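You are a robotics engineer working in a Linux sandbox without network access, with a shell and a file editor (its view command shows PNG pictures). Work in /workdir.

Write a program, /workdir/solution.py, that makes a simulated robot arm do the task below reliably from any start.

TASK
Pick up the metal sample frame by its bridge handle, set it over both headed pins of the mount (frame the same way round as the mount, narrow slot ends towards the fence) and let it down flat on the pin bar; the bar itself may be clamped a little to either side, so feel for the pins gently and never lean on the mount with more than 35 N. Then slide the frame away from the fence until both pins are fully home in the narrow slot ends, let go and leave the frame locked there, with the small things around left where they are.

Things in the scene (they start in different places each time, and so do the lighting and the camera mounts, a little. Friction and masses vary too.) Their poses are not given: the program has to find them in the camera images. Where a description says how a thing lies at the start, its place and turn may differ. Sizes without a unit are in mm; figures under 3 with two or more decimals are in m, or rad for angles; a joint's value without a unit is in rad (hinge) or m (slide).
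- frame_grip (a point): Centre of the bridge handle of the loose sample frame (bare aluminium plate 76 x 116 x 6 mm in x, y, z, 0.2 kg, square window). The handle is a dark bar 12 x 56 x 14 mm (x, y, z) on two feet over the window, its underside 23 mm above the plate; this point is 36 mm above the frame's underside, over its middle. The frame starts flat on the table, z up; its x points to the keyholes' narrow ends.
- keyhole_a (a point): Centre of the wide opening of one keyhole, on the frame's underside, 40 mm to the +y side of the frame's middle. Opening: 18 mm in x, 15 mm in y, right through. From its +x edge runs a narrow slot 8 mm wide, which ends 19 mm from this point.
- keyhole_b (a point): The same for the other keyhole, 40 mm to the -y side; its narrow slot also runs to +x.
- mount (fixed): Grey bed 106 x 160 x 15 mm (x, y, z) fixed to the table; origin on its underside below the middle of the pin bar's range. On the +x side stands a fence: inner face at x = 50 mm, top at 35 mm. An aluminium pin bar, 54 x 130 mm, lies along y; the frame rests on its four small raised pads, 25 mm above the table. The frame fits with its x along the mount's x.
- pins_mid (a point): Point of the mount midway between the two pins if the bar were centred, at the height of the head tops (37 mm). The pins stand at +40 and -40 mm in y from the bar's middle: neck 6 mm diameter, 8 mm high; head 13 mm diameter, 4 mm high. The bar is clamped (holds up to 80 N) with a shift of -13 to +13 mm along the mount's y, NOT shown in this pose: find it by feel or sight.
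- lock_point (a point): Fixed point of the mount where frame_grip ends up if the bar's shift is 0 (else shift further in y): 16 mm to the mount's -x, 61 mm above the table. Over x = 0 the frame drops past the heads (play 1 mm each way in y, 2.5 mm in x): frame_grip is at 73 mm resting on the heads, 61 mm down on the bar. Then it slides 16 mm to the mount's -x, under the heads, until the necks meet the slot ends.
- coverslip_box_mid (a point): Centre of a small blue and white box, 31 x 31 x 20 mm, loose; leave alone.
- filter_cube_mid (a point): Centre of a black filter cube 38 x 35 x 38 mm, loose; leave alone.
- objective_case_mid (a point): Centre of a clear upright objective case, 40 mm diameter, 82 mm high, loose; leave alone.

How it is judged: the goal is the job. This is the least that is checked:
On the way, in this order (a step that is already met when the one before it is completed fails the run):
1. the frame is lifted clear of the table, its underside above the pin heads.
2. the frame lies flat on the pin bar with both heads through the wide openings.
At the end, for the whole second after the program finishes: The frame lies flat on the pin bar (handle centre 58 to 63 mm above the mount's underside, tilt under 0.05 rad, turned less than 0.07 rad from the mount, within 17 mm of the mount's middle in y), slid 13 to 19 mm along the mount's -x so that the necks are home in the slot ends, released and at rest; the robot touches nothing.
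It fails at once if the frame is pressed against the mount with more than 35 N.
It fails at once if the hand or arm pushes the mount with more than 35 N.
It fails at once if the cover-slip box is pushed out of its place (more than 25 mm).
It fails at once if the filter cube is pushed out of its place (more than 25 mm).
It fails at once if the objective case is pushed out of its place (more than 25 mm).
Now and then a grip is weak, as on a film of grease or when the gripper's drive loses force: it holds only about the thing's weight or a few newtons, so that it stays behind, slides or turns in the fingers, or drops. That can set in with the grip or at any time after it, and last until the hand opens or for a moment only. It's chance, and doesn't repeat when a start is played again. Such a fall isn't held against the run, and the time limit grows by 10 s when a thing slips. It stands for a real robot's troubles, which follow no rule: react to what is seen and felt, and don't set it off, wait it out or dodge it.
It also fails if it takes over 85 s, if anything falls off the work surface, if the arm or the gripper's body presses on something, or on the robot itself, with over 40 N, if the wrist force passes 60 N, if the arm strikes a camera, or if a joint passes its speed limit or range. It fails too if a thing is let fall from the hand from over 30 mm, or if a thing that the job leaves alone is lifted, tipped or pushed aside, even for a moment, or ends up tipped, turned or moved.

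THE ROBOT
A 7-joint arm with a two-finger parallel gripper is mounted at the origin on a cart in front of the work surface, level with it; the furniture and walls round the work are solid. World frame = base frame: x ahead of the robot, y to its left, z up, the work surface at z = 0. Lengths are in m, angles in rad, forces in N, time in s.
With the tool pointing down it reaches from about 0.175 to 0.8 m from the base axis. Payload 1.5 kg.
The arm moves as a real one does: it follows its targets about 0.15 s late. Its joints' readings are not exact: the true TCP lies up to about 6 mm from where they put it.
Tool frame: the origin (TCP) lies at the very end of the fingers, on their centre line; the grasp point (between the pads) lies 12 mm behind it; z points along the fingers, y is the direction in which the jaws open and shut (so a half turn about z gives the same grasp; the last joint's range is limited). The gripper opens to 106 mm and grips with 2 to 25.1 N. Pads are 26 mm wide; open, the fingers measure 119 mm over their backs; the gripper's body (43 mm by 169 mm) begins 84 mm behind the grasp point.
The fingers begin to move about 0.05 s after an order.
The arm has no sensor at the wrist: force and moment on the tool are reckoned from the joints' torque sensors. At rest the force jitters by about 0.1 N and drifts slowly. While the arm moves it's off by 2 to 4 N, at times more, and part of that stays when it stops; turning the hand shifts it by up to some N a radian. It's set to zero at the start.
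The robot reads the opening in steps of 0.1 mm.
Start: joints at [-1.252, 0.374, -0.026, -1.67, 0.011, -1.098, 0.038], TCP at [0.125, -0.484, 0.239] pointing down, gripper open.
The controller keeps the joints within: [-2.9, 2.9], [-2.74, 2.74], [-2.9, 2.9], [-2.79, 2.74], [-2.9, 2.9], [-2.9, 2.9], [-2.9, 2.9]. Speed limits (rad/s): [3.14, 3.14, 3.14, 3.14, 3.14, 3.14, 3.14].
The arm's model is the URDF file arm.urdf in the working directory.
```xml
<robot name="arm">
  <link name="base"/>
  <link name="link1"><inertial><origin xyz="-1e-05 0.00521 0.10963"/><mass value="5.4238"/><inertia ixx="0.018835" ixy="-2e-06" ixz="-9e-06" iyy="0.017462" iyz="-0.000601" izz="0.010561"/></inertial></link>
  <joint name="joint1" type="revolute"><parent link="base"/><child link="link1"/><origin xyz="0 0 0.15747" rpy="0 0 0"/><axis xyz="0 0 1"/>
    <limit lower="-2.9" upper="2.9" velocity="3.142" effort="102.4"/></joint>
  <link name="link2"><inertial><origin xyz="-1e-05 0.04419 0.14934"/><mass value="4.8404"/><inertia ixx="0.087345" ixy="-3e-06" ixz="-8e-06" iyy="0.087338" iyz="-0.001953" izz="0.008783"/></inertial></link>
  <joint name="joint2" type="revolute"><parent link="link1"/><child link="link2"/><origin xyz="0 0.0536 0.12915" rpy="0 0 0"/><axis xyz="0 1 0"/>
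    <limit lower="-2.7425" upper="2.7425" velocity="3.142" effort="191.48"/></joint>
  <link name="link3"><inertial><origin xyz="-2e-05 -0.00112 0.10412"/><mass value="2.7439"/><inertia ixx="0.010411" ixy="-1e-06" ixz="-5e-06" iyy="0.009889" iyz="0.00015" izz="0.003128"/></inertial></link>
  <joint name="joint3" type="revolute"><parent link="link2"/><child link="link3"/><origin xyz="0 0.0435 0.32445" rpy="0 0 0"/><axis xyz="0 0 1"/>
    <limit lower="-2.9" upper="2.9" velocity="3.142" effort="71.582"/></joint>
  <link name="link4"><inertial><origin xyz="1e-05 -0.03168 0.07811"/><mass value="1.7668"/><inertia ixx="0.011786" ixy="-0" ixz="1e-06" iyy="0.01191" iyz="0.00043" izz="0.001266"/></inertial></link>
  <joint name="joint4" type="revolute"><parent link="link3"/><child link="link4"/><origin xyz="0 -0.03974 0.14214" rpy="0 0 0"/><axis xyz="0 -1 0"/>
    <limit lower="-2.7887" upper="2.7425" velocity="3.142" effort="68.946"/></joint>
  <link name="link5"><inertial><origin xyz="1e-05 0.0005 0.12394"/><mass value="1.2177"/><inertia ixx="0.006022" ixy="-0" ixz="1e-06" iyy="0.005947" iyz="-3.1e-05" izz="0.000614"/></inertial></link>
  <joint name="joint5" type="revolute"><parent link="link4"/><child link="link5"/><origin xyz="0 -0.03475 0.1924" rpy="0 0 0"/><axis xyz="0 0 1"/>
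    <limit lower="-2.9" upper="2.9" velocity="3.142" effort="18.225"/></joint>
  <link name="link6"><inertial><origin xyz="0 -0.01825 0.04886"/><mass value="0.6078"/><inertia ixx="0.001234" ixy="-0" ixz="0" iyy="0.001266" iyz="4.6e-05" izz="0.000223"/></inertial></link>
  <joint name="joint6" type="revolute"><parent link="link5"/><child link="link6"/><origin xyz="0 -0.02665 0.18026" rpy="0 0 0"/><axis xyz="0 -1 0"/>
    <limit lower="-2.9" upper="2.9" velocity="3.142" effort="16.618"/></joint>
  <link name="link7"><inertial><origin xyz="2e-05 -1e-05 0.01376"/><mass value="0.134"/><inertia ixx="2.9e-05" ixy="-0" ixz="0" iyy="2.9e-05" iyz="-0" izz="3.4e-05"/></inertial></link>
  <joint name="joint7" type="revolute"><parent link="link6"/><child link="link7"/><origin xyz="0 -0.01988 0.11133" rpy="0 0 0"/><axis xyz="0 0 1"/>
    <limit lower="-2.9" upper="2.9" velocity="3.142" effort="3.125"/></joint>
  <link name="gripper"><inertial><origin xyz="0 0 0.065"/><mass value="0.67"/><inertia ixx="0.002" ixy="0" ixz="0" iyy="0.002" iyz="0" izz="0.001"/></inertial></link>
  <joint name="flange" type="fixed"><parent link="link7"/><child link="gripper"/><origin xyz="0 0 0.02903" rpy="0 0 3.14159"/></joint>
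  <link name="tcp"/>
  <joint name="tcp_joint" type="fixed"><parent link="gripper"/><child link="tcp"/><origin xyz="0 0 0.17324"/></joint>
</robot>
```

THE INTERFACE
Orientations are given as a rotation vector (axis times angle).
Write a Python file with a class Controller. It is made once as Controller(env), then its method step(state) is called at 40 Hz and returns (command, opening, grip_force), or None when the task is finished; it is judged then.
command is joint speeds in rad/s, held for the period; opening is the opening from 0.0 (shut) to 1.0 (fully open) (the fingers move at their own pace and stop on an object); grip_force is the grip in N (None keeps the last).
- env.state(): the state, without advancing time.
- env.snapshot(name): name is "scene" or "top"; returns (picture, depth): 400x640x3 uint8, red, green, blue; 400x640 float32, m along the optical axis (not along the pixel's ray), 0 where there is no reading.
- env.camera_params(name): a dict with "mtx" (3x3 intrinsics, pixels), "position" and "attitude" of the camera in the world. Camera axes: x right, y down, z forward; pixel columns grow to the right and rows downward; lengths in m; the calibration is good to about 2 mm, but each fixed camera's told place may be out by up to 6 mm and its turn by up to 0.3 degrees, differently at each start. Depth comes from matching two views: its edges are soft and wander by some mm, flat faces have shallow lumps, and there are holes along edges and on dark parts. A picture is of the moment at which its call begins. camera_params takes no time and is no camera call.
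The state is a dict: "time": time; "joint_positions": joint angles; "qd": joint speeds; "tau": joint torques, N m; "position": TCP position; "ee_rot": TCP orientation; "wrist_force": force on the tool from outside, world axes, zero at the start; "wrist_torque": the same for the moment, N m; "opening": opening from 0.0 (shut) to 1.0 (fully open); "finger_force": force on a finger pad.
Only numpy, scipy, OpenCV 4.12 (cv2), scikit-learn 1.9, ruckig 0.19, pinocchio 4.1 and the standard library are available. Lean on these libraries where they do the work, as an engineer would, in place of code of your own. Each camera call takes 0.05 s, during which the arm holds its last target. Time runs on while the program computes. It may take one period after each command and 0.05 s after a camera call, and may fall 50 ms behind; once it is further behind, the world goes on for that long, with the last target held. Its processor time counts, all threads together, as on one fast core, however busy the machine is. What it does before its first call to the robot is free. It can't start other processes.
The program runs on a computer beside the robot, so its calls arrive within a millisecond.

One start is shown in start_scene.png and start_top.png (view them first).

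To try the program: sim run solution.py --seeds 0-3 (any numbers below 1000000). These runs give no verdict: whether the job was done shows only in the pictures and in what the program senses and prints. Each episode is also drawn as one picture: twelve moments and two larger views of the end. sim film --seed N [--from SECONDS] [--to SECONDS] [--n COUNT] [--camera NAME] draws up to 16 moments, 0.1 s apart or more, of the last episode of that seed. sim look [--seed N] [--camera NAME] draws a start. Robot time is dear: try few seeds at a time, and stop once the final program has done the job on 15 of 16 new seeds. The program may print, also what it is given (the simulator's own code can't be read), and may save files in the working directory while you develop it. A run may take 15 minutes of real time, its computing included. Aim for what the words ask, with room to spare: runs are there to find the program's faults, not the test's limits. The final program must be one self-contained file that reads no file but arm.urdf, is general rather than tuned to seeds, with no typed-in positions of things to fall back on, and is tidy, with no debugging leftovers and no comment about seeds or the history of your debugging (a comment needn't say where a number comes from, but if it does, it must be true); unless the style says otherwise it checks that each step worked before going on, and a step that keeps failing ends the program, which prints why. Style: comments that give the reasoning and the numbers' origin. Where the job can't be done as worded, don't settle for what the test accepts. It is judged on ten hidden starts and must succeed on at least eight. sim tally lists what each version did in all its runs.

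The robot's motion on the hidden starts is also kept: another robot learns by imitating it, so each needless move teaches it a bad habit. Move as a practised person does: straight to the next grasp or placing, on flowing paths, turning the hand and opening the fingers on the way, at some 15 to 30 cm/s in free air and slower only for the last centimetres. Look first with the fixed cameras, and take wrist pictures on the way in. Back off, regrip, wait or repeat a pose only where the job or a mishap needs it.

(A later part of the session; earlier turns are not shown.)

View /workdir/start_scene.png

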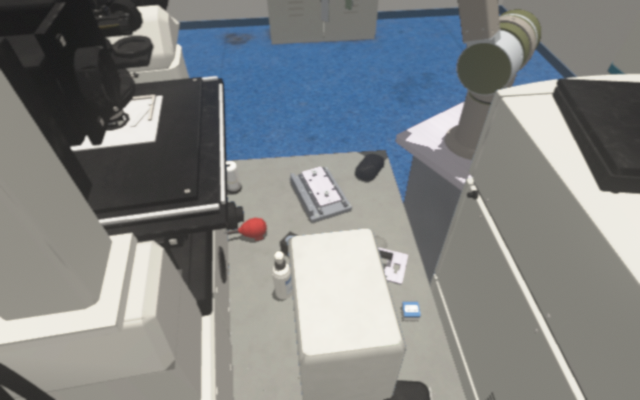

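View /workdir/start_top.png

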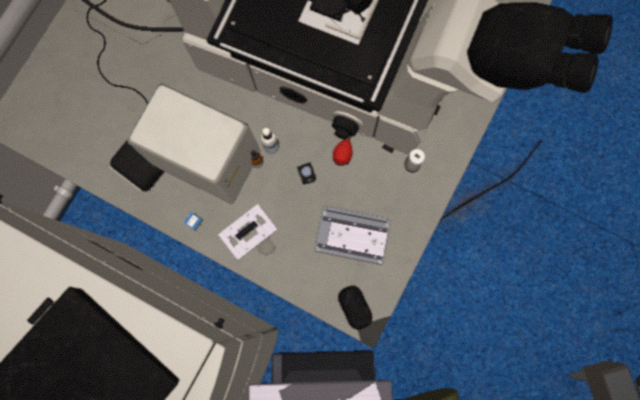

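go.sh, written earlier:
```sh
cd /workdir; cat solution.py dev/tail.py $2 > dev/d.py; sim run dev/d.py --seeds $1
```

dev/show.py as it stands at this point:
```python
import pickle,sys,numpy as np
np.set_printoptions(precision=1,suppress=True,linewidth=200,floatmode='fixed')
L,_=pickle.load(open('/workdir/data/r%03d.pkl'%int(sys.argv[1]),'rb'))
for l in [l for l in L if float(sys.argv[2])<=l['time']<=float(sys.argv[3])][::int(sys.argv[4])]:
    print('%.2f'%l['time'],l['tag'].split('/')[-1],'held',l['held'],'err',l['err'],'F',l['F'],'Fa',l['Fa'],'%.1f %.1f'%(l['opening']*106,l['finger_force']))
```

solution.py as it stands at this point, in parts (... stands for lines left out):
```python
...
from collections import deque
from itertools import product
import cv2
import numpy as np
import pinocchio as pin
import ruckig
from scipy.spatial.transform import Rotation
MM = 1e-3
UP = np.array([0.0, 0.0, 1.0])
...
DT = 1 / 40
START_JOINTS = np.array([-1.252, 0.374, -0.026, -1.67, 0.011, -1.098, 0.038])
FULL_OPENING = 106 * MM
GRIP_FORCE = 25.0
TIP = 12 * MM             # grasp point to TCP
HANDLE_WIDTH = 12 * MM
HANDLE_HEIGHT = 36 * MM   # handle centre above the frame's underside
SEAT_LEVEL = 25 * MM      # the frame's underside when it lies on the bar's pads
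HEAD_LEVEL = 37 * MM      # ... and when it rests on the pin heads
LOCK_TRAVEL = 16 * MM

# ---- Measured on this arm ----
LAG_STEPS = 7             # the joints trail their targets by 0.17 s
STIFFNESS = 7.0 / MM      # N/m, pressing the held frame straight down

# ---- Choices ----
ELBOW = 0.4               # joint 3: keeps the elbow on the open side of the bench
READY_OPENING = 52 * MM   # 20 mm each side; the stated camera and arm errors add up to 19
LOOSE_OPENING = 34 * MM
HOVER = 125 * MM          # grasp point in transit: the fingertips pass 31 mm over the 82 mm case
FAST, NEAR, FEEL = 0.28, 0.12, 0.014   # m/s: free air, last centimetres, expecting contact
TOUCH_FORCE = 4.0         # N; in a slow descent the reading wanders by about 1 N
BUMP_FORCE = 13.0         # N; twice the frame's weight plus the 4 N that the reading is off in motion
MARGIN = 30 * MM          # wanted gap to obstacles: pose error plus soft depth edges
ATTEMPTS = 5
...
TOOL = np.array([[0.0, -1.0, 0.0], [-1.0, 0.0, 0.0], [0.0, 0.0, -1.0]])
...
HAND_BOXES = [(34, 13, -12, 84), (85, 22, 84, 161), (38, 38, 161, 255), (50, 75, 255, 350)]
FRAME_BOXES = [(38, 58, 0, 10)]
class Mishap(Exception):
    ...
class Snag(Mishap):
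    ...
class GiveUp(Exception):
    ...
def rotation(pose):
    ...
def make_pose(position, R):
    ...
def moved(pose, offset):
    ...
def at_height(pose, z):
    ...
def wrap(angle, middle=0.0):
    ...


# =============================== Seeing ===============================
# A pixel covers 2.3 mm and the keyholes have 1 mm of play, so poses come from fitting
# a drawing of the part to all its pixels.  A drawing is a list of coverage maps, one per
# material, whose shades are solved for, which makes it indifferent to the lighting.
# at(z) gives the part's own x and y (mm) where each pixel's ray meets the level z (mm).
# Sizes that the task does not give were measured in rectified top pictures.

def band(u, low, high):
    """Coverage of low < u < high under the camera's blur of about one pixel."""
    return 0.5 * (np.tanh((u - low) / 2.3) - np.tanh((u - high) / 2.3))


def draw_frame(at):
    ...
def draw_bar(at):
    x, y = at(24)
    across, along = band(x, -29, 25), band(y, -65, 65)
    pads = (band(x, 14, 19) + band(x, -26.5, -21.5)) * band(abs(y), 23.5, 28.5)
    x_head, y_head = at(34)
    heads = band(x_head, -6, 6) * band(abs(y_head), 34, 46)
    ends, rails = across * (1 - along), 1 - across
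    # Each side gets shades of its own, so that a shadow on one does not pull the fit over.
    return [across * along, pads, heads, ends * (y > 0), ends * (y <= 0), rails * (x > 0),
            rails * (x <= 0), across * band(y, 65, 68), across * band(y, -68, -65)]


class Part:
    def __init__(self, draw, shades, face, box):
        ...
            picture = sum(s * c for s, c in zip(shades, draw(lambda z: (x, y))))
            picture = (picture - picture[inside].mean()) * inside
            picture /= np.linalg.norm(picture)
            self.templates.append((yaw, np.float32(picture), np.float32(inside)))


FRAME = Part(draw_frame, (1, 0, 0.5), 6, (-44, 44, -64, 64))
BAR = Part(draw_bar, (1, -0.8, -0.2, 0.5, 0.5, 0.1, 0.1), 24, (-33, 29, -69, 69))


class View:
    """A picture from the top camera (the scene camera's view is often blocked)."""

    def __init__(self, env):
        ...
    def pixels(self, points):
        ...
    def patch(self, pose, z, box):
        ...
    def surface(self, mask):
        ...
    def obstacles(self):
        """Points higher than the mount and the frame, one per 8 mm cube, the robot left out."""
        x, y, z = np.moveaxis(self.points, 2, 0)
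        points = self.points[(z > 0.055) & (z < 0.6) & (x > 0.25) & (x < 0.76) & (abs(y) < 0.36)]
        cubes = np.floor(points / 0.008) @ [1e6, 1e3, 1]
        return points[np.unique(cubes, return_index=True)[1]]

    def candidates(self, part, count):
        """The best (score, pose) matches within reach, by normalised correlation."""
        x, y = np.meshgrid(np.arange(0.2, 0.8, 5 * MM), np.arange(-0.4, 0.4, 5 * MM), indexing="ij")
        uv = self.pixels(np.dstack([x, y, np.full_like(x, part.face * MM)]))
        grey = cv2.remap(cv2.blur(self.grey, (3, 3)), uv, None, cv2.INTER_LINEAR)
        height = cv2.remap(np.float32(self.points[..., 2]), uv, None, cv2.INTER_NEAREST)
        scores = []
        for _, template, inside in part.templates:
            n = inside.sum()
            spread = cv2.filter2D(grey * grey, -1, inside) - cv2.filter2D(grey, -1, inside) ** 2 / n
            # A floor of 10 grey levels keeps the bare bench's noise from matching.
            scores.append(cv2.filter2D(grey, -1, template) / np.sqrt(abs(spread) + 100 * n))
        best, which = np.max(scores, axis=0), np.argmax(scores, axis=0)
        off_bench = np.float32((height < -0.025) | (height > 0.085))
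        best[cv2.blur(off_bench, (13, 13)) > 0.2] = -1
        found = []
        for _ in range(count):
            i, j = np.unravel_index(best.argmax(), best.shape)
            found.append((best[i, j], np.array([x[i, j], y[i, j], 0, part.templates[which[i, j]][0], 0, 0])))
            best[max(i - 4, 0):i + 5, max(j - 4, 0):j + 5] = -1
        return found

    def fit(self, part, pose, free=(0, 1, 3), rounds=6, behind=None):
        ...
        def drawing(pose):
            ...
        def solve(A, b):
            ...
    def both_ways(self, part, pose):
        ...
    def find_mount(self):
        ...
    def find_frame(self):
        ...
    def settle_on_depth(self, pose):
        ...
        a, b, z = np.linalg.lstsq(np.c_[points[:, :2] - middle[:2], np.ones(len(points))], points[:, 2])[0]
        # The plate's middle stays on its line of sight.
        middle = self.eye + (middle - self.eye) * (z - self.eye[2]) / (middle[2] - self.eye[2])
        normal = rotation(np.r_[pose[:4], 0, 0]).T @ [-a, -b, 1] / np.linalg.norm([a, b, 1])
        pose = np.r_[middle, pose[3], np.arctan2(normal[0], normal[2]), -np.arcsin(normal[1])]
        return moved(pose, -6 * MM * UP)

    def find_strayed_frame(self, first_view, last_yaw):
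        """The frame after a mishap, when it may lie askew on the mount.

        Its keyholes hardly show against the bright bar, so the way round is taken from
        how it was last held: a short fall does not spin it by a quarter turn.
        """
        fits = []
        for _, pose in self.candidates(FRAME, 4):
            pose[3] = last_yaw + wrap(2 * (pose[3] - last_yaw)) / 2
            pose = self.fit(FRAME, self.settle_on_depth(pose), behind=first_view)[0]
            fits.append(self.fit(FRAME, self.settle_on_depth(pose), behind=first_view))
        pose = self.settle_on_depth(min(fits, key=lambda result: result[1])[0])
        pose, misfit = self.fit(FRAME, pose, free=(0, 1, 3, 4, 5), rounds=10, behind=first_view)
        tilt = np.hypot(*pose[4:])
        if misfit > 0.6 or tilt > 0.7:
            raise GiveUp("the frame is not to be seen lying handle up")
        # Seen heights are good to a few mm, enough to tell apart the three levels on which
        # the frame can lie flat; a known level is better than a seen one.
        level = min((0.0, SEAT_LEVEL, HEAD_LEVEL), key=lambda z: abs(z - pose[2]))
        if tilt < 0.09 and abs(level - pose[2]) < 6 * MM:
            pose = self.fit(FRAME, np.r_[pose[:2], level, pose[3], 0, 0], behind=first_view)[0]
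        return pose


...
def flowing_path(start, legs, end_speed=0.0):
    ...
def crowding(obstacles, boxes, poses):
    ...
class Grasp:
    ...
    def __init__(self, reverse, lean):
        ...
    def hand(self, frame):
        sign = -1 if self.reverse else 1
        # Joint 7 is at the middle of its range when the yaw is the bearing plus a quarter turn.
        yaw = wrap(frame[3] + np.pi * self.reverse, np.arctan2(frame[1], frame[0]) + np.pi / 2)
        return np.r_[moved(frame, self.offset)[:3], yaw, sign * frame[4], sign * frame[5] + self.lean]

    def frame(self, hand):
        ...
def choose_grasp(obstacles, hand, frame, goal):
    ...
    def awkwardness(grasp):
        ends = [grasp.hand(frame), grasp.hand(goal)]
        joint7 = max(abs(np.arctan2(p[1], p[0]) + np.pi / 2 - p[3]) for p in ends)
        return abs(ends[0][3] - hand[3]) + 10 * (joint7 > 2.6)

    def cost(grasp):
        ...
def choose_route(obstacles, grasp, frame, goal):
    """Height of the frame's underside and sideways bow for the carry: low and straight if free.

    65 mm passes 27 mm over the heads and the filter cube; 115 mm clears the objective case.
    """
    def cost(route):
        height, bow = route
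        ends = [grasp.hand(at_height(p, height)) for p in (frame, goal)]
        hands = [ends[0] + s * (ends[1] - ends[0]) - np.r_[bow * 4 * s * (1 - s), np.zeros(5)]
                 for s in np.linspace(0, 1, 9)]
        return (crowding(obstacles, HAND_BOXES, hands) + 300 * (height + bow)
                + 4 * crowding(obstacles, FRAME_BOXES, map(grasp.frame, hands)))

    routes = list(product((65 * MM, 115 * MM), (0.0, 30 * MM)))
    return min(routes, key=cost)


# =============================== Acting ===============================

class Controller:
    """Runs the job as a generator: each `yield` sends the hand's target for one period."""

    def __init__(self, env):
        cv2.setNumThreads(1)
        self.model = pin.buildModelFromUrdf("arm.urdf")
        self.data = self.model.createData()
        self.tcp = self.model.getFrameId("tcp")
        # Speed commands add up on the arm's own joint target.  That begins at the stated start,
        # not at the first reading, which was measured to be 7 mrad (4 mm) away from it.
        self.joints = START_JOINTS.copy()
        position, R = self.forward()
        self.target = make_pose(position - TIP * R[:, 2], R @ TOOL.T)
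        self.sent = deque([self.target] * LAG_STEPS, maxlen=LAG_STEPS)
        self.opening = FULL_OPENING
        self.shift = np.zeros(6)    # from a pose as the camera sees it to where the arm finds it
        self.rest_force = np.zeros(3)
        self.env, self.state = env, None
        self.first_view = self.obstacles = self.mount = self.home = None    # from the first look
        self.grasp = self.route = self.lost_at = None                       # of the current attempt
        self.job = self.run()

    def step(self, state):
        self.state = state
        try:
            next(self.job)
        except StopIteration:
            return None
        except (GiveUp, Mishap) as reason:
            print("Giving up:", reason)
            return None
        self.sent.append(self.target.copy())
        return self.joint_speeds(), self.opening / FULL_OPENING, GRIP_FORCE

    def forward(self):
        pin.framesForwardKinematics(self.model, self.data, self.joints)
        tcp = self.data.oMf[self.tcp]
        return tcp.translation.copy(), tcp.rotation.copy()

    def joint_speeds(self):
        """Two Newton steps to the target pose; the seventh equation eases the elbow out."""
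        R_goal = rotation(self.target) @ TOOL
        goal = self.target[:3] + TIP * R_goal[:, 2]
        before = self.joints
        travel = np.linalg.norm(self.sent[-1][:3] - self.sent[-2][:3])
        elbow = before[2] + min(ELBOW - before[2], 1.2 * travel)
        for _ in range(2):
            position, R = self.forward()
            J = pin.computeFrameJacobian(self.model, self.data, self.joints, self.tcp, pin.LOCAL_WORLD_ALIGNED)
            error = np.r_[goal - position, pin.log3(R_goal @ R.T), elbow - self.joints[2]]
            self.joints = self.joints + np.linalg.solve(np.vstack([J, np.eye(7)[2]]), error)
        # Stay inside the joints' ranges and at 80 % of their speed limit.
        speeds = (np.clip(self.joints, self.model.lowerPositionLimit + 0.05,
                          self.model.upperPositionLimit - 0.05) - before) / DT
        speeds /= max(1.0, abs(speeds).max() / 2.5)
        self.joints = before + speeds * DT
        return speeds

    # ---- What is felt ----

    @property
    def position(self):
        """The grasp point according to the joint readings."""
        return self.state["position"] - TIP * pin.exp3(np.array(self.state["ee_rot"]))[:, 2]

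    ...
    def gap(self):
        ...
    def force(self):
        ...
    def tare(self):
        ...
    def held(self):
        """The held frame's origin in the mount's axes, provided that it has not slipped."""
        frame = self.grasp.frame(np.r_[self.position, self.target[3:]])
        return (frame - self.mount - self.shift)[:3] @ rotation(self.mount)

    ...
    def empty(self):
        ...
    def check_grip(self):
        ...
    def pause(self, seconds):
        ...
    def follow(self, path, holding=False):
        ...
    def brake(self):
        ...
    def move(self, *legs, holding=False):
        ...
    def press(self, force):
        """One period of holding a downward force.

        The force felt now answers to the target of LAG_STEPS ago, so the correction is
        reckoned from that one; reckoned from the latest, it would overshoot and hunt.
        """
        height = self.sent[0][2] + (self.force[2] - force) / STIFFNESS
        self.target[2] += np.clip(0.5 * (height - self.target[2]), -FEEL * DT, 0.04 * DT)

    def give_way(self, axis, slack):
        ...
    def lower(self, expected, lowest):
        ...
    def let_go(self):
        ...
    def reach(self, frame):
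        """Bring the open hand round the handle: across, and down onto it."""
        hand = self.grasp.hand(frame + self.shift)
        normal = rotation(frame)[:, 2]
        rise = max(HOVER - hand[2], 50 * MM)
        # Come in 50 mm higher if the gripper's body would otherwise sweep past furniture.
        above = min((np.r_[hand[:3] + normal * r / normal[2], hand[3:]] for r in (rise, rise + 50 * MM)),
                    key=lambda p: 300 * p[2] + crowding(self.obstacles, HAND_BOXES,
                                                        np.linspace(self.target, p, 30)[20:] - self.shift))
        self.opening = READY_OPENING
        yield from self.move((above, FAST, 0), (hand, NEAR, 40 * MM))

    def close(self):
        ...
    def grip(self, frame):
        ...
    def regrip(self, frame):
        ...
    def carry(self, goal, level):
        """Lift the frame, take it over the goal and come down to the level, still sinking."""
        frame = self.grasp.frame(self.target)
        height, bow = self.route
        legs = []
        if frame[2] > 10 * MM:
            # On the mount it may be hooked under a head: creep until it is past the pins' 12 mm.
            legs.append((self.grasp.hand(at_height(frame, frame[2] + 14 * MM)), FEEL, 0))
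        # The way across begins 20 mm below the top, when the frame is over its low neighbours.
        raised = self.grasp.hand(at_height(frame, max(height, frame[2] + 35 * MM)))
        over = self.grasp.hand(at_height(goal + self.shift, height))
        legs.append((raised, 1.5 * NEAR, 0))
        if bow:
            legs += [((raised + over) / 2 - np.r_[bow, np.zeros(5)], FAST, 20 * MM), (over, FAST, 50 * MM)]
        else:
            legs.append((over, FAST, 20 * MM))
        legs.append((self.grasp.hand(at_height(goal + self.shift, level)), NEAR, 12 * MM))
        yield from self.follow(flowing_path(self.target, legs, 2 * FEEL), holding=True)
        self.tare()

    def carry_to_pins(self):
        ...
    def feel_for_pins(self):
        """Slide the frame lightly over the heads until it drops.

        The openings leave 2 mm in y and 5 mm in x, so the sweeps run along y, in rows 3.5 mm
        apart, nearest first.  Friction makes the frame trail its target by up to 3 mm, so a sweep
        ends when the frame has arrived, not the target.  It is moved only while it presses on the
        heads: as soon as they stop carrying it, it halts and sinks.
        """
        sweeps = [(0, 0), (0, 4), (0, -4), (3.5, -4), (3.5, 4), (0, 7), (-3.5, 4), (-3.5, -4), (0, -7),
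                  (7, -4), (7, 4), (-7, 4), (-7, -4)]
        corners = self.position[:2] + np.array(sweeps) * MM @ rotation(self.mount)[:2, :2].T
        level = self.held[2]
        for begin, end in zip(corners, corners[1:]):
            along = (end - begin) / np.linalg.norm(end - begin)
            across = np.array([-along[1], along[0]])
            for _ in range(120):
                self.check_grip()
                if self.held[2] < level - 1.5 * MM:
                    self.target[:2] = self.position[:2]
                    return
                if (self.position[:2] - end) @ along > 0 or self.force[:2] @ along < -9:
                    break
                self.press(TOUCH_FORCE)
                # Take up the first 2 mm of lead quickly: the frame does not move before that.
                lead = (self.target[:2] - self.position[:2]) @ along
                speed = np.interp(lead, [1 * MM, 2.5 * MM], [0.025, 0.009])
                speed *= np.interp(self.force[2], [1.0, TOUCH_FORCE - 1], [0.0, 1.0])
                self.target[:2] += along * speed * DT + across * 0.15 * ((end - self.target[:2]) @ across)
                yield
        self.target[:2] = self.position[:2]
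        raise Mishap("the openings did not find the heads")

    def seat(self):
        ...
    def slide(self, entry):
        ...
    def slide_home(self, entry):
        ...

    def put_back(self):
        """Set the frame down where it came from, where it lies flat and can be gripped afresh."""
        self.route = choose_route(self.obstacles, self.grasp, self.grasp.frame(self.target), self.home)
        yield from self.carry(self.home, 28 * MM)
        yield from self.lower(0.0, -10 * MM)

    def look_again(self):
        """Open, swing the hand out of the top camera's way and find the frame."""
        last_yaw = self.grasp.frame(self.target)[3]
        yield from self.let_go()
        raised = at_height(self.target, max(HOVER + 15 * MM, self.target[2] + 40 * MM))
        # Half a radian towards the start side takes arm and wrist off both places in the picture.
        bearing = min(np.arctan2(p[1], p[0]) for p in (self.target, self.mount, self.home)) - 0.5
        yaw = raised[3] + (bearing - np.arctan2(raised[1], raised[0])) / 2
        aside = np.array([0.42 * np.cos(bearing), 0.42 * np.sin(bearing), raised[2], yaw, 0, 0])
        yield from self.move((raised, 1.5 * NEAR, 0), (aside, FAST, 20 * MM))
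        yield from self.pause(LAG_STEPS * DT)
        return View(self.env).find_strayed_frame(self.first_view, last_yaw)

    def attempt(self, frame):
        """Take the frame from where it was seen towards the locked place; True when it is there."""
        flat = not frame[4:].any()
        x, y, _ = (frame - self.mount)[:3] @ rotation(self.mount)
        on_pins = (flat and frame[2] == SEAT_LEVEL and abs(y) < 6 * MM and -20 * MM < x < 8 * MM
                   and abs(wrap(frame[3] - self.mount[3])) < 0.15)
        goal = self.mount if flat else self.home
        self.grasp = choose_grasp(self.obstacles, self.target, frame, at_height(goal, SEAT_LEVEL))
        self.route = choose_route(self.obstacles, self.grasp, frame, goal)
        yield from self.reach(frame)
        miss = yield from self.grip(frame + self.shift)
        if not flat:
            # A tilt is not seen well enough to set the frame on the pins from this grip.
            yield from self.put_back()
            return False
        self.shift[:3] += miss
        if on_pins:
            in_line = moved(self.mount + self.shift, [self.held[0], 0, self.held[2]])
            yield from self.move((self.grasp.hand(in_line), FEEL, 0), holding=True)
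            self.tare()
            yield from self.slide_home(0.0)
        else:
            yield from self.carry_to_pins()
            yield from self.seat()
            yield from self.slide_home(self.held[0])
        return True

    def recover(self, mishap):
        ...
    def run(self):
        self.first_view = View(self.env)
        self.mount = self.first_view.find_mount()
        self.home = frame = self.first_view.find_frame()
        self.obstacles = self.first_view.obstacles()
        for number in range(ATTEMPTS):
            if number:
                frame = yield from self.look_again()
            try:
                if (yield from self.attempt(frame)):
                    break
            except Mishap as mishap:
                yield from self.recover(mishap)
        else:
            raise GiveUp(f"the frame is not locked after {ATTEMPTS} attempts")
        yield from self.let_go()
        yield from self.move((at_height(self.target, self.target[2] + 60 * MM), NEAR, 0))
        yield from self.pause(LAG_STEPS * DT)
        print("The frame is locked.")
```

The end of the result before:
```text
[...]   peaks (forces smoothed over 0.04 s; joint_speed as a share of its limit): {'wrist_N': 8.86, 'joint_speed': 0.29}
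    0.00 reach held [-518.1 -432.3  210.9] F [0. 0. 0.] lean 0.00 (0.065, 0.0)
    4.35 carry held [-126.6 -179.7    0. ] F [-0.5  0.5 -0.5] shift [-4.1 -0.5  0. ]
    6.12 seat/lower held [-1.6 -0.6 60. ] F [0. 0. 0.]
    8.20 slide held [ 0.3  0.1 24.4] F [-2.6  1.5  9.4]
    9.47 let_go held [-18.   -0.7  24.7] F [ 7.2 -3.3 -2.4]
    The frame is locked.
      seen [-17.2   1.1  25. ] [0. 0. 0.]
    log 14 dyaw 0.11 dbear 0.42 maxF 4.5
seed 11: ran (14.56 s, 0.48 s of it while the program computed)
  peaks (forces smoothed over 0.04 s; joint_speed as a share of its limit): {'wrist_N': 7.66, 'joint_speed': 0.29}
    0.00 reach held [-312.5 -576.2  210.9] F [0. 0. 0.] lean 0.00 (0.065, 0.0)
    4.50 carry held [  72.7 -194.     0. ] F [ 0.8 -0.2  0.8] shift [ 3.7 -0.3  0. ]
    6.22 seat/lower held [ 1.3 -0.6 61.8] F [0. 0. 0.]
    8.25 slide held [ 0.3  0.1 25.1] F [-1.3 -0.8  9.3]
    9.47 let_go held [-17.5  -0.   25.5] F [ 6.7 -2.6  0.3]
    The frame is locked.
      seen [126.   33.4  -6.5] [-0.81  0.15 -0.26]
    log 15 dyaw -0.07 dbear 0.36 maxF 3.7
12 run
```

```bash
cd /workdir; cat > dev/t8.py <<'E'
import sys;sys.path.insert(0,'/workdir')
from solution import *
import pickle
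np.set_printoptions(precision=3,suppress=True,linewidth=200)
def mk(d): v=View.__new__(View);v.__dict__.update(d);return v
tiles=[]
for n in map(int,sys.argv[1:]):
    L,V=pickle.load(open('/workdir/data/r%03d.pkl'%n,'rb'))
    for a,b,y in V:
        v,f=mk(a),mk(b);img=cv2.cvtColor(cv2.resize(v.grey,None,fx=2,fy=2,interpolation=cv2.INTER_CUBIC).clip(0,255).astype('u1'),cv2.COLOR_GRAY2BGR)
        try:
            p=v.find_strayed_frame(f,y);print(n,p,'misfit %.2f'%v.fit(FRAME,p,rounds=1,behind=f)[1],[round(float(c[0]),2) for c in v.candidates(FRAME,4)])
            for z,w,h in((6,38,58),(43,6,28)):
                c=np.array([[w,h,z],[w,-h,z],[-w,-h,z],[-w,h,z]])*MM
                cv2.polylines(img,[np.int32((v.pixels(p[:3]+c@rotation(p).T)*2+.5)*16)],True,(0,0,255),1,cv2.LINE_AA,4)
        except GiveUp as e: print(n,e)
        t=img[300:620,400:860].copy();cv2.putText(t,str(n),(5,20),0,.7,(0,255,0));tiles.append(t)
while len(tiles)%4: tiles.append(0*tiles[0])
cv2.imwrite('/workdir/pics/o.png',np.vstack([np.hstack(tiles[i:i+4]) for i in range(0,len(tiles),4)]))
E
python dev/t8.py $(seq 4 15); python dev/show.py 7 7.9 10.4 3
```

View /workdir/pics/o.png

```text
4 [ 0.442  0.108  0.025 -0.194  0.     0.   ] misfit 0.20 [0.75, 0.44, 0.41, 0.38]
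5 [ 0.487  0.106  0.025 -0.221  0.     0.   ] misfit 0.37 [0.79, 0.45, 0.44, 0.42]
6 [ 0.541 -0.145  0.025  0.077  0.     0.   ] misfit 0.29 [0.79, 0.62, 0.43, 0.4]
7 [ 0.457 -0.122  0.025  0.214  0.     0.   ] misfit 0.17 [0.77, 0.44, 0.43, 0.41]
8 [ 0.465 -0.159  0.025  0.015  0.     0.   ] misfit 0.21 [0.8, 0.52, 0.51, 0.49]
9 [0.425 0.053 0.025 0.148 0.    0.   ] misfit 0.15 [0.74, 0.55, 0.44, 0.4]
10 [ 0.445 -0.108  0.025  0.251  0.     0.   ] misfit 0.27 [0.81, 0.51, 0.47, 0.44]
11 [ 0.451 -0.129  0.025 -0.168  0.     0.   ] misfit 0.23 [0.8, 0.5, 0.49, 0.39]
12 [ 0.548  0.029  0.025 -0.038  0.     0.   ] misfit 0.35 [0.78, 0.48, 0.48, 0.47]
13 [ 0.489 -0.107  0.025 -0.229  0.     0.   ] misfit 0.17 [0.77, 0.5, 0.44, 0.43]
14 [0.517 0.051 0.025 0.227 0.    0.   ] misfit 0.20 [0.73, 0.44, 0.44, 0.38]
15 [ 0.645  0.058 -0.006 -0.951  0.148 -0.261] misfit 0.44 [0.72, 0.48, 0.45, 0.44]
7.92 lower held [ 0.3 -0.4 36.9] err [-0.3  0.4 -1.0] F [-0.0  1.9  8.8] Fa [-0.1  2.7  5.5] 11.9 25.0
7.99 feel_for_pins held [ 0.3 -0.4 36.9] err [-0.2  1.7 -0.5] F [-0.1  1.4  8.8] Fa [-0.2  2.2  5.5] 11.9 25.0
8.07 feel_for_pins held [ 0.3 -0.4 36.9] err [-0.1  2.7  0.0] F [-0.1  1.5  9.0] Fa [-0.2  2.3  5.7] 11.9 25.0
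8.14 feel_for_pins held [ 0.3 -0.4 37.0] err [-0.0  3.3 -0.5] F [0.3 0.3 7.4] Fa [0.2 1.1 4.1] 11.9 25.0
8.22 feel_for_pins held [ 0.2 -0.2 37.1] err [0.0 3.8 0.0] F [ 0.3 -1.4  6.3] Fa [ 0.2 -0.5  3.0] 11.9 25.0
8.29 feel_for_pins held [ 0.2 -0.0 37.1] err [ 0.0  4.3 -0.2] F [ 0.3 -3.1  4.9] Fa [ 0.2 -2.2  1.6] 11.9 25.0
8.37 feel_for_pins held [ 0.2  2.8 36.4] err [ 0.1  1.8 -0.0] F [ 1.2 -0.8 -0.0] Fa [ 1.1  0.0 -3.3] 11.9 25.0
8.44 feel_for_pins held [-0.2  4.0 36.2] err [0.4 0.6 0.4] F [ 0.2 -0.7  0.2] Fa [ 0.1  0.1 -3.1] 11.9 25.0
8.52 feel_for_pins held [-0.2  4.1 36.1] err [0.5 0.5 0.1] F [-0.0 -2.4  0.5] Fa [-0.1 -1.6 -2.8] 11.9 25.0
8.59 feel_for_pins held [-0.2  4.1 36.2] err [ 0.5  0.5 -0.2] F [ 0.0 -2.1  0.3] Fa [-0.0 -1.3 -3.0] 11.9 25.0
8.67 feel_for_pins held [-0.2  4.1 36.1] err [ 0.5  0.4 -0.2] F [-0.3 -2.4  0.6] Fa [-0.3 -1.5 -2.7] 11.9 25.0
8.74 feel_for_pins held [-0.1  4.1 36.1] err [ 0.4  0.4 -0.5] F [-0.4 -2.4  0.8] Fa [-0.5 -1.5 -2.4] 11.9 25.0
8.82 feel_for_pins held [-0.1  4.1 36.1] err [ 0.4  0.4 -0.6] F [-0.6 -2.0  0.8] Fa [-0.7 -1.2 -2.5] 11.9 25.0
8.89 feel_for_pins held [-0.1  4.1 36.1] err [ 0.4  0.4 -0.7] F [-0.6 -2.1  1.1] Fa [-0.7 -1.3 -2.2] 11.9 25.0
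8.97 feel_for_pins held [-0.0  4.1 36.0] err [ 0.3  0.4 -0.9] F [-0.8 -2.2  1.0] Fa [-0.9 -1.4 -2.3] 11.9 25.0
9.04 feel_for_pins held [ 0.0  4.1 36.0] err [ 0.3  0.4 -0.9] F [-1.0 -2.1  0.9] Fa [-1.0 -1.3 -2.4] 11.9 25.0
9.12 feel_for_pins held [ 0.3  4.1 35.8] err [ 0.0  0.4 -1.0] F [-1.0 -2.4  0.9] Fa [-1.1 -1.5 -2.4] 11.9 25.0
9.19 feel_for_pins held [ 0.5  4.1 35.6] err [-0.2  0.1 -0.9] F [-0.9 -2.4  1.4] Fa [-1.0 -1.6 -1.8] 11.9 25.0
9.27 lower held [ 0.6  4.1 35.4] err [ 0.0  0.0 -1.1] F [-0.5 -2.1  1.9] Fa [-0.6 -1.3 -1.4] 11.9 25.0
9.34 lower held [ 0.7  4.0 35.2] err [-0.1  0.0 -1.9] F [-0.2 -2.1  1.9] Fa [-0.3 -1.3 -1.4] 11.9 25.0
9.42 lower held [ 0.9  4.0 34.6] err [-0.3  0.0 -2.4] F [-0.4 -2.3  1.6] Fa [-0.5 -1.5 -1.7] 11.9 25.0
9.49 lower held [ 1.1  4.0 33.7] err [-0.4  0.1 -2.6] F [-0.5 -2.4  1.7] Fa [-0.6 -1.6 -1.6] 11.9 25.0
9.57 lower held [ 1.1  4.0 32.7] err [-0.5  0.1 -2.6] F [-0.7 -2.3  2.1] Fa [-0.8 -1.5 -1.2] 11.9 25.0
9.64 lower held [ 1.1  4.0 31.6] err [-0.5  0.1 -2.6] F [-0.7 -2.9  2.1] Fa [-0.8 -2.1 -1.2] 11.9 25.0
9.72 lower held [ 1.1  4.0 30.6] err [-0.5  0.0 -2.5] F [-1.0 -3.2  1.9] Fa [-1.1 -2.4 -1.3] 11.9 25.0
9.79 lower held [ 1.1  4.0 29.5] err [-0.5 -0.0 -2.5] F [-1.0 -3.1  2.0] Fa [-1.1 -2.3 -1.3] 11.9 25.0
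9.87 lower held [ 1.1  4.1 28.4] err [-0.5 -0.1 -2.5] F [-0.6 -3.1  2.1] Fa [-0.7 -2.3 -1.2] 11.9 25.0
9.94 lower held [ 1.2  4.4 27.3] err [-0.6 -0.4 -2.4] F [-0.2 -2.9  1.8] Fa [-0.3 -2.1 -1.5] 11.9 25.0
10.02 lower held [ 1.0  6.0 25.7] err [-0.4 -2.0 -1.9] F [-1.5 -1.3  1.0] Fa [-1.6 -0.5 -2.3] 11.9 25.0
10.09 lower held [ 1.2  5.8 25.4] err [-0.5 -1.8  0.2] F [-1.6  0.9  7.8] Fa [-1.7  1.7  4.5] 11.9 25.0
10.17 lower held [ 1.2  5.8 25.4] err [-0.5 -1.8 -0.3] F [-1.6  1.6  8.5] Fa [-1.7  2.4  5.2] 11.9 25.0
10.24 slide held [ 1.2  5.8 25.4] err [-1.8 -1.8  0.5] F [-1.4  1.5  8.9] Fa [-1.5  2.3  5.6] 11.9 25.0
10.32 slide held [ 1.2  5.8 25.4] err [-3.7 -1.8  0.5] F [-1.4  1.5  9.2] Fa [-1.5  2.4  5.9] 11.9 25.0
10.39 slide held [ 1.0  5.8 25.5] err [-5.4 -1.8  0.4] F [-0.2  2.0  6.8] Fa [-0.2  2.8  3.5] 11.9 25.0
```

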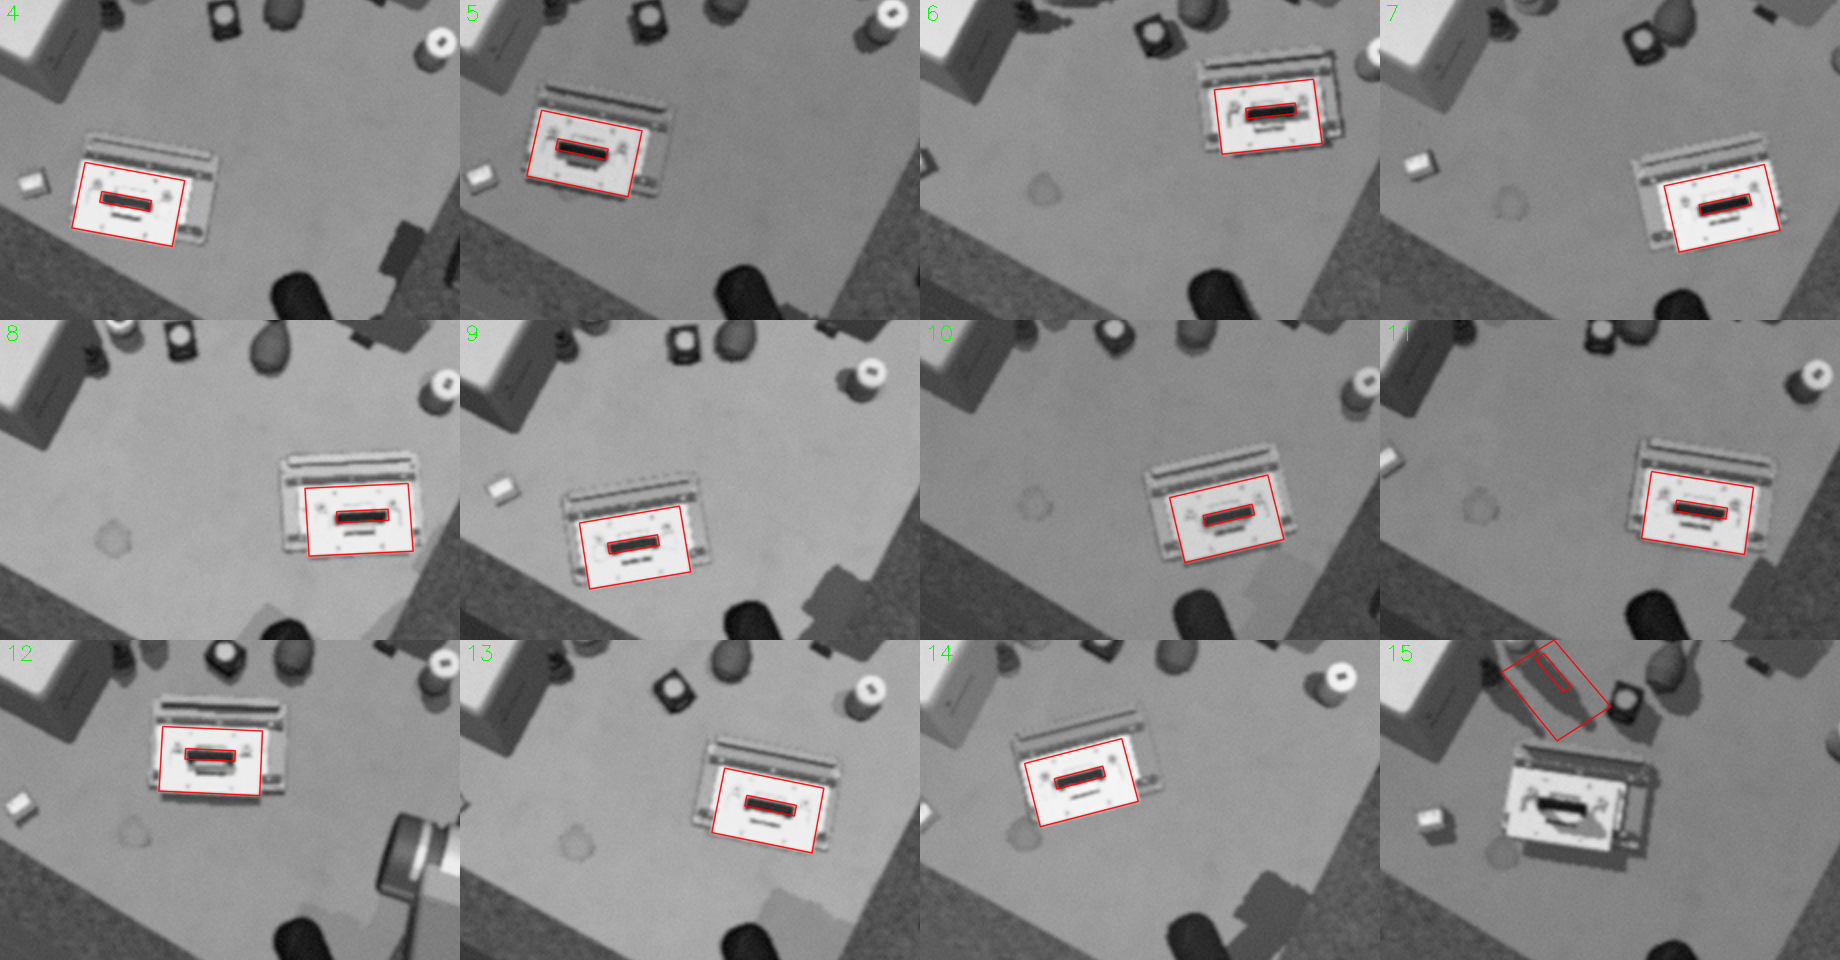

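```bash
cd /workdir; python - <<'E'
s=open('/workdir/solution.py').read()
def rep(a,b,n=1):
    global s
    assert s.count(a)==n,(s.count(a),a)
    s=s.replace(a,b)
def between(a,b,new):
    global s
    i=s.index(a);j=s.index(b,i) if b else len(s);s=s[:i]+new+s[j:]
rep("band(x, -29, 25), band(y, -65, 65)","band(x, -28, 26), band(y, -65, 65)")
rep("(band(x, 14, 19) + band(x, -26.5, -21.5))","(band(x, 15, 20) + band(x, -25.5, -20.5))")
rep("(-33, 29, -69, 69)","(-32, 30, -69, 69)")
rep("# Sizes that the task does not give were measured in rectified top pictures.",
    "# Sizes that the task does not give were measured in rectified top pictures; the bar's\n# place along x was checked against where locked frames come to lie.")
rep('''    def candidates(self, part, count):
        """The best (score, pose) matches within reach, by normalised correlation."""''','''    def candidates(self, part, count, near=None):
        """The best (score, pose) matches by normalised correlation, within reach or 0.1 m of a pose."""''')
rep('''> 0.2] = -1
''','''> 0.2] = -1
        if near is not None:
            best[np.hypot(x - near[0], y - near[1]) > 0.1] = -1
''')
between("    def find_strayed_frame","        tilt = np.hypot",'''    def find_strayed_frame(self, first_view, last):
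        """The frame after a mishap, near where it was last held and perhaps askew on the mount.

        Its keyholes hardly show against the bright bar, so the way round is taken from
        how it was held: a short fall does not spin it by a quarter turn.
        """
        fits = []
        for score, pose in self.candidates(FRAME, 3, near=last):
            pose[3] = last[3] + wrap(2 * (pose[3] - last[3])) / 2
            for _ in range(2):
                pose, misfit = self.fit(FRAME, self.settle_on_depth(pose), behind=first_view)
            fits.append((misfit - score, pose))
        pose = self.settle_on_depth(min(fits, key=lambda result: result[0])[1])
        pose, misfit = self.fit(FRAME, pose, free=(0, 1, 3, 4, 5), rounds=10, behind=first_view)
''')
rep("misfit > 0.6 or","misfit > 0.7 or")
rep("last_yaw = self.grasp.frame(self.target)[3]","last = self.grasp.frame(self.target)")
rep("self.first_view, last_yaw)","self.first_view, last)")
rep('''pressing the held frame straight down
''','''pressing the held frame straight down
OVERREACH = 4 * MM        # on average the fingers were found this much further out than read
''')
rep('''        self.shift = np.zeros(6)    # from a pose as the camera sees it to where the arm finds it
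''','''        self.shift, self.overreach = np.zeros(3), OVERREACH
''')
rep('''    # ---- What is felt ----
''','''    # ---- Between camera and arm ----

    def located(self, seen):
        """Where the arm's readings put a pose that the camera has seen.

        The camera's error is a shift common to the whole bench.  The arm's error points
        away from its base, so it swings round between the frame and the mount.
        """
        return np.r_[seen[:3] + self.shift - self.overreach * outward(seen), seen[3:]]

    def learn(self, seen, miss):
        """Share out a felt miss: the stated errors of camera and arm are about equal."""
        arm_part = 0.5 * miss @ outward(seen)
        self.overreach -= arm_part
        self.shift += miss - arm_part * outward(seen)

    # ---- What is felt ----
''')
rep('''def wrap(''','''def bearing(pose):
    return np.arctan2(pose[1], pose[0])


def outward(pose):
    return np.array([np.cos(bearing(pose)), np.sin(bearing(pose)), 0.0])


def wrap(''')
rep("np.arctan2(frame[1], frame[0]) + np.pi / 2","bearing(frame) + np.pi / 2")
rep("abs(np.arctan2(p[1], p[0]) + np.pi / 2","abs(bearing(p) + np.pi / 2")
between("        bearing = min(","        yield from self.move((raised",'''        side = min(map(bearing, (self.target, self.mount, self.home))) - 0.5
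        yaw = raised[3] + (side - bearing(raised)) / 2
        aside = np.array([0.42 * np.cos(side), 0.42 * np.sin(side), raised[2], yaw, 0, 0])
''')
rep("(frame - self.mount - self.shift)[:3]","(frame - self.located(self.mount))[:3]")
rep("frame + self.shift","self.located(frame)",2)
rep("goal + self.shift","self.located(goal)",2)
rep("self.mount + self.shift","self.located(self.mount)")
rep("np.linspace(self.target, p, 30)[20:] - self.shift))","np.linspace(self.target, p, 30)[20:]))")
rep("self.shift[:3] += miss","self.learn(frame, miss)")
rep('''        self.target[2] += np.clip(0.5 * (height - self.target[2]), -FEEL * DT, 0.04 * DT)
''','''        # With nothing under the frame that lead is too small to unstick the joints: just sink.
        rise = 0.5 * (height - self.target[2]) if self.force[2] > force / 2 else -0.7 * FEEL * DT
        self.target[2] += np.clip(rise, -FEEL * DT, 0.04 * DT)
''')
rep('''                    self.target[:2] = self.position[:2]
                    return
''','''                    # The heads have caught the openings' far side: go back to the middle of the play.
                    self.target[:2] = self.position[:2] - 1.5 * MM * along
                    return
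''')
open('/workdir/solution.py','w').write(s)
E
python - <<'E'
import re
t=open('/workdir/dev/t8.py').read()
t=t.replace("v,f=mk(a),mk(b);","v,f=mk(a),mk(b);y=y if np.ndim(y) else np.r_[L[-100]['target'][:0],[l for l in L if l['tag'].startswith('run/let_go')][0]['target'][:3],y,0,0];")
open('/workdir/dev/t8.py','w').write(t)
E
python dev/t8.py 15 12
cat > dev/fault.py <<'E'

# Test harness: imitates weak grips by overriding the gripper order. Case picked from the frame's place.
CASES=__CASES__
def _fault(s,st,r,n,h):
    if not hasattr(s,'case'):
        k=os.environ.get('X');i=0
        while True:
            try: os.close(os.open('/workdir/data/lock%d'%i,os.O_CREAT|os.O_EXCL));break
            except FileExistsError: i+=1
        s.case=CASES[i%len(CASES)];s.done=False;print('CASE',s.case)
    when,kind,dur=s.case;t=st['time'];d=np.hypot(*h[:2])
    if s.ft is None and s.opening==0 and 'close' not in n:
        if {'lift':'carry' in n,'air':'carry' in n and h[2]>55,'d130':'carry' in n and d<130,'d90':'carry' in n and d<90,'d60':'carry' in n and d<60,'d30':'carry' in n and d<30,
            'over':'lower' in n and h[2]<50,'low':'lower' in n and h[2]<39,'slide':'slide' in n and h[0]<-4}[when]: s.ft=t;print('FAULT at %.2f'%t,h.round())
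    if s.ft is not None and not s.done:
        if s.opening>0 or t>s.ft+dur: s.done=True
        elif kind=='open': return r[0],0.135,r[2]
        else: return r[0],r[1],2.0
    return r
Controller.FAULT=_fault
E
cat > dev/gof.sh <<'E'
cd /workdir; rm -f data/lock*; sed "s/__CASES__/$2/" dev/fault.py > dev/f.py; bash dev/go.sh $1 dev/f.py | grep -v -e 'look_again' -e drawn -e printed -e ' grip held' -e '  held' -e let_go | sed 's/(forces smoothed.*limit)//' | cut -c1-140
E
bash dev/gof.sh 12-19 "[('lift','open',.45),('d130','open',.25),('d90','open',.25),('d60','open',.25),('d30','open',.25),('over','open',.2),('low','weak',9),('slide','weak',9)]"
```

```text
15 [ 0.499  0.047  0.025 -0.14   0.     0.   ] misfit 0.43 [0.72, 0.48, 0.45, 0.44]
12 [ 0.548  0.029  0.025 -0.038  0.     0.   ] misfit 0.35 [0.78, 0.48, 0.48, 0.47]
seed 12: ran (27.57 s, 0.75 s of it while the program computed)
  peaks : {'wrist_N': 15.89, 'joint_speed': 0.33}
    0.00 reach held [-434.8 -508.3  210.9] F [0. 0. 0.] lean 0.00 (0.065, 0.0)
    CASE ('lift', 'open', 0.45)
    4.36 carry held [  15.6 -260.1    0. ] F [1.3 0.1 1. ] shift [ 0.7 -0.1  0. ]
    FAULT at 4.36 [  16. -260.    0.]
    4.96 carry/brake held [  14.4 -260.6   49. ] F [ 0.8 -0.1  0.5]
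    At 5.1 s: the frame slipped out of the fingers.
      seen [  12.7 -260.5    0. ] [-0.43  0.    0.  ]
    7.23 reach held [-238.2 -356.7  107.8] F [2.5 0.3 0.2] lean 0.00 (0.065, 0.0)
    10.68 carry held [  13.3 -259.1    0. ] F [ 0.6 -0.4  0.3] shift [ 0.8 -0.2  0. ]
    11.11 carry/brake held [  11.3 -258.1   19.4] F [ 0.1  1.2 -1.8]
    The frame stayed behind: gripping again.
    11.46 regrip held [  12.9 -258.7   53.5] F [-0.6 -0.7  0. ]
    12.36 regrip/grip held [  12.8 -258.9    3.4] F [ 0.2  0.  -0.8]
    13.11 carry held [  12.4 -258.6    0. ] F [-0.3  0.5  0.4] shift [ 0.8 -0.2  0. ]
    15.03 seat/lower held [ 1.1 -0.4 61.5] F [0. 0. 0.]
    16.86 slide held [-0.   0.3 27.3] F [-1.5  1.1  5.9]
    Gripping again: the frame sticks before the slot ends.
    20.01 regrip held [-19.2  -0.5  28.2] F [1.  1.6 2.1]
    20.61 regrip/grip held [-13.4  -0.2  26.2] F [0.4 0.7 2.1]
    21.36 slide held [-11.6   0.1  25. ] F [0. 0. 0.]
    The frame is locked.
      seen [-16.    1.1  25. ] [0. 0. 0.]
    log 19 dyaw 0.42 dbear 0.49 maxF 5.5
seed 13: ran (32.01 s, 1.01 s of it while the program computed)
  peaks : {'wrist_N': 7.26, 'joint_speed': 0.4}
    0.00 reach held [-502.  -236.2  210.9] F [0. 0. 0.] lean 0.00 (0.065, 0.0)
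    CASE ('d60', 'open', 0.25)
    4.79 carry held [-58.4 197.6   0. ] F [-0.9  0.4 -0.9] shift [-2.   0.2  0. ]
    FAULT at 6.14 [-17.  55.  65.]
    6.52 seat/lower held [-1.7  1.8 60.1] F [0. 0. 0.]
    At 6.5 s: the frame slipped out of the fingers.
      seen [-13.   21.5  31.3] [ 0.07 -0.13  0.06]
    8.77 reach held [-268.8  -87.3  104.9] F [-0.1 -0.8  0. ] lean 0.00 (0.065, 0.0)
    11.89 put_back/carry held [-13.4  21.3  31.3] F [-0.2 -0.7  0. ] shift [-2.   0.2  0. ]
    14.52 put_back/lower held [-60.9 198.   36.2] F [0. 0. 0.]
      seen [-58.9 201.2   0. ] [-0.26  0.    0.  ]
    18.59 reach held [-269.5  -86.   104.3] F [0.1 0.2 2.5] lean 0.00 (0.065, 0.0)
    22.25 carry held [-59.1 198.9   0. ] F [ 0.3 -0.2  0.1] shift [-2.6  0.3  0. ]
    23.98 seat/lower held [-2.5  2.  59.3] F [0. 0. 0.]
    26.05 slide held [ 0.3 -0.3 24.2] F [-0.3  1.5  8. ]
    The frame is locked.
      seen [-16.2   0.4  25. ] [-0.  0.  0.]
    log 18 dyaw 0.25 dbear -0.34 maxF 5.3
seed 14: ran (31.88 s, 0.96 s of it while the program computed)
  peaks : {'wrist_N': 11.97, 'joint_speed': 0.36}
    0.00 reach held [-344.2 -553.1  210.9] F [0. 0. 0.] lean 0.00 (0.065, 0.0)
    CASE ('d130', 'open', 0.25)
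    4.63 carry held [  91.2 -164.     0. ] F [-0.7  0.4  1.1] shift [0. 0. 0.]
    FAULT at 5.66 [  63. -112.   66.]
    6.06 carry/brake held [ 14.4 -21.7  67. ] F [ 0.6 -0.4  1.1]
    At 6.2 s: the frame slipped out of the fingers.
      seen [ 45.8 -78.6  22.1] [0.17 0.05 0.46]
    8.61 reach held [-123.8 -328.6  104.6] F [-0.5  1.5  0.7] lean 0.00 (0.065, 0.0)
    11.95 put_back/carry held [ 45.4 -78.   22.1] F [-0.5 -0.1  1.1] shift [0. 0. 0.]
    14.32 put_back/lower held [  91.5 -163.8   36.2] F [0. 0. 0.]
      seen [  93.2 -162.3    0. ] [0.29 0.   0.  ]
    18.88 reach held [-122.9 -329.1  104.7] F [-0.1  0.9  1.8] lean 0.00 (0.065, 0.0)
    22.24 carry held [  93.7 -160.8    0. ] F [-0.6 -0.1  0.7] shift [-0.6 -0.4  0. ]
    23.89 seat/lower held [ 2.2 -0.2 62.4] F [0. 0. 0.]
    25.92 slide held [ 0.4  0.1 25.3] F [-3.9  2.1 12.3]
    The frame is locked.
      seen [-15.   0.  25.] [-0.04  0.    0.  ]
    log 17 dyaw -0.29 dbear 0.32 maxF 4.8
seed 15: ran (22.15 s, 0.72 s of it while the program computed)
  peaks : {'wrist_N': 12.44, 'joint_speed': 0.28}
    0.00 reach held [-425.3 -435.9  210.9] F [0. 0. 0.] lean 0.00 (0.065, 0.0)
    CASE ('d90', 'open', 0.25)
    4.27 carry held [ -11.7 -186.1    0. ] F [-0.2 -0.   0.6] shift [0.1 0.  0. ]
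    FAULT at 5.44 [ -5. -83.  65.]
    5.84 carry/brake held [ 1.  -4.2 64.5] F [-2.  -0.5  0.5]
    At 6.0 s: the frame slipped out of the fingers.
      seen [ -1.8 -42.4  25. ] [-0.05  0.    0.  ]
    8.54 reach held [-218.5 -296.7  104.4] F [ 0.4 -1.6  0.9] lean 0.00 (0.065, 0.0)
    11.96 carry held [ -2.  -42.1  25. ] F [-0.5  0.2  1.2] shift [0.1 0.1 0. ]
    13.91 seat/lower held [ 1.  -1.1 61.1] F [0. 0. 0.]
    15.86 slide held [ 0.3  0.1 25.9] F [-1.7  1.2  9.8]
    The frame is locked.
      seen [-16.    0.9  25. ] [0. 0. 0.]
    log 16 dyaw 0.10 dbear 0.39 maxF 4.6
seed 16: stopped at 13.07 s: joint 7 passed its speed limit (13.07 s, 0.45 s of it while the program computed)
  peaks : {'wrist_N': 8.3, 'joint_speed': 1.89}
    0.00 reach held [-437.8 -517.8  210.9] F [0. 0. 0.] lean 0.00 (0.065, 0.0)
    CASE ('d30', 'open', 0.25)
    4.38 carry held [ -70.9 -179.     0. ] F [ 0.8 -0.2  1. ] shift [1.6 0.4 0. ]
    FAULT at 5.80 [-11. -24.  65.]
    6.05 seat/lower held [-1.4 -1.8 60.3] F [0. 0. 0.]
    At 6.2 s: the frame slipped out of the fingers.
      seen [-3.6 -0.7 29. ] [-0.02 -0.48  0.01]
    8.88 reach held [-218.  -338.3  104.5] F [-1.3  0.8  0.8] lean 0.00 (0.065, 0.0)
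    At 12.6 s: the fingers did not close on the handle.
seed 17: ran (8.65 s, 0.28 s of it while the program computed)
  peaks : {'wrist_N': 18.47, 'joint_speed': 0.35}
    0.00 reach held [-207.9 -621.7  210.9] F [0. 0. 0.] lean 0.00 (0.065, 0.0)
    CASE ('over', 'open', 0.2)
    4.22 carry held [  63.7 -243.7    0. ] F [1.  0.7 0.5] shift [3.1 2.  0. ]
    6.12 seat/lower held [ 0.5 -1.2 61.6] F [0. 0. 0.]
    FAULT at 6.47 [ 1. -0. 49.]
    At 6.8 s: the frame slipped out of the fingers.
    Giving up: the hand or the frame ran into something
    log 20 dyaw -0.47 dbear 0.50 maxF 13.6
seed 18: ran (19.67 s, 0.5 s of it while the program computed)
  peaks : {'wrist_N': 10.55, 'joint_speed': 0.27}
    0.00 reach held [-263.6 -470.9  217.2] F [0. 0. 0.] lean 0.60 (0.115, 0.0)
    CASE ('low', 'weak', 9)
    5.24 carry held [-16.6 261.7   0. ] F [-1.2 -1.7  0.6] shift [-1.8  0.1  0. ]
    5.67 carry/brake held [-16.2 262.1  20.4] F [ 0.1 -0.1 -1.4]
    The frame stayed behind: gripping again.
    6.02 regrip held [-15.  262.2  54.8] F [-0.7  0.5 -0.1]
    6.97 regrip/grip held [-17.  261.6   3.6] F [0.9 1.1 0.1]
    7.72 carry held [-16.2 261.8   0. ] F [ 0.4 -0.1  0.3] shift [-1.8  0.1  0. ]
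    10.34 seat/lower held [-0.1 -0.3 62.2] F [0. 0. 0.]
    FAULT at 11.19 [ 0. -0. 39.]
    12.37 slide held [ 0.5  0.1 24.6] F [-0.4 -2.2  3.8]
    Gripping again: the fingers gave way in the slide.
    13.27 regrip held [-19.1   0.   23.3] F [ 0.2 -2.7  1.3]
    13.72 regrip/grip held [-13.9  -0.3  24.6] F [-1.2 -2.9  2.2]
    14.47 slide held [-13.1   0.3  25. ] F [0. 0. 0.]
    The frame is locked.
      seen [-15.7  -0.   25. ] [-0.  0.  0.]
    log 22 dyaw -0.30 dbear -0.51 maxF 3.9
seed 19: ran (16.15 s, 0.4 s of it while the program computed)
  peaks : {'wrist_N': 14.85, 'joint_speed': 0.42}
    0.00 reach held [-221.4 -633.8  210.9] F [0. 0. 0.] lean 0.00 (0.065, 0.0)
    CASE ('slide', 'weak', 9)
    4.24 carry held [  35.9 -205.5    0. ] F [-0.9 -0.4  0.4] shift [-3.5 -2.8  0. ]
    5.99 seat/lower held [-0.2 -1.1 61. ] F [0. 0. 0.]
    7.24 seat/feel_for_pins held [ 0.4  0.5 34.4] F [0.1 0.9 0.1]
    7.44 seat/lower held [ 0.5  0.6 32.8] F [-0.4  0.3  0.3]
    8.22 slide held [ 0.  -2.2 24.8] F [-4.5  0.3 10.5]
    FAULT at 8.84 [-4. -2. 26.]
    Gripping again: the fingers gave way in the slide.
    9.02 regrip held [-11.4  -1.6  25.6] F [0.  0.3 1.5]
    9.44 regrip/grip held [-7.7 -2.  25.1] F [-0.5 -0.6  0.2]
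    10.19 slide held [-3.8 -1.9 25. ] F [0. 0. 0.]
    The frame is locked.
      seen [-16.1  -0.8  25. ] [-0.  0.  0.]
    log 21 dyaw -0.54 dbear 0.45 maxF 5.6
8 run
```

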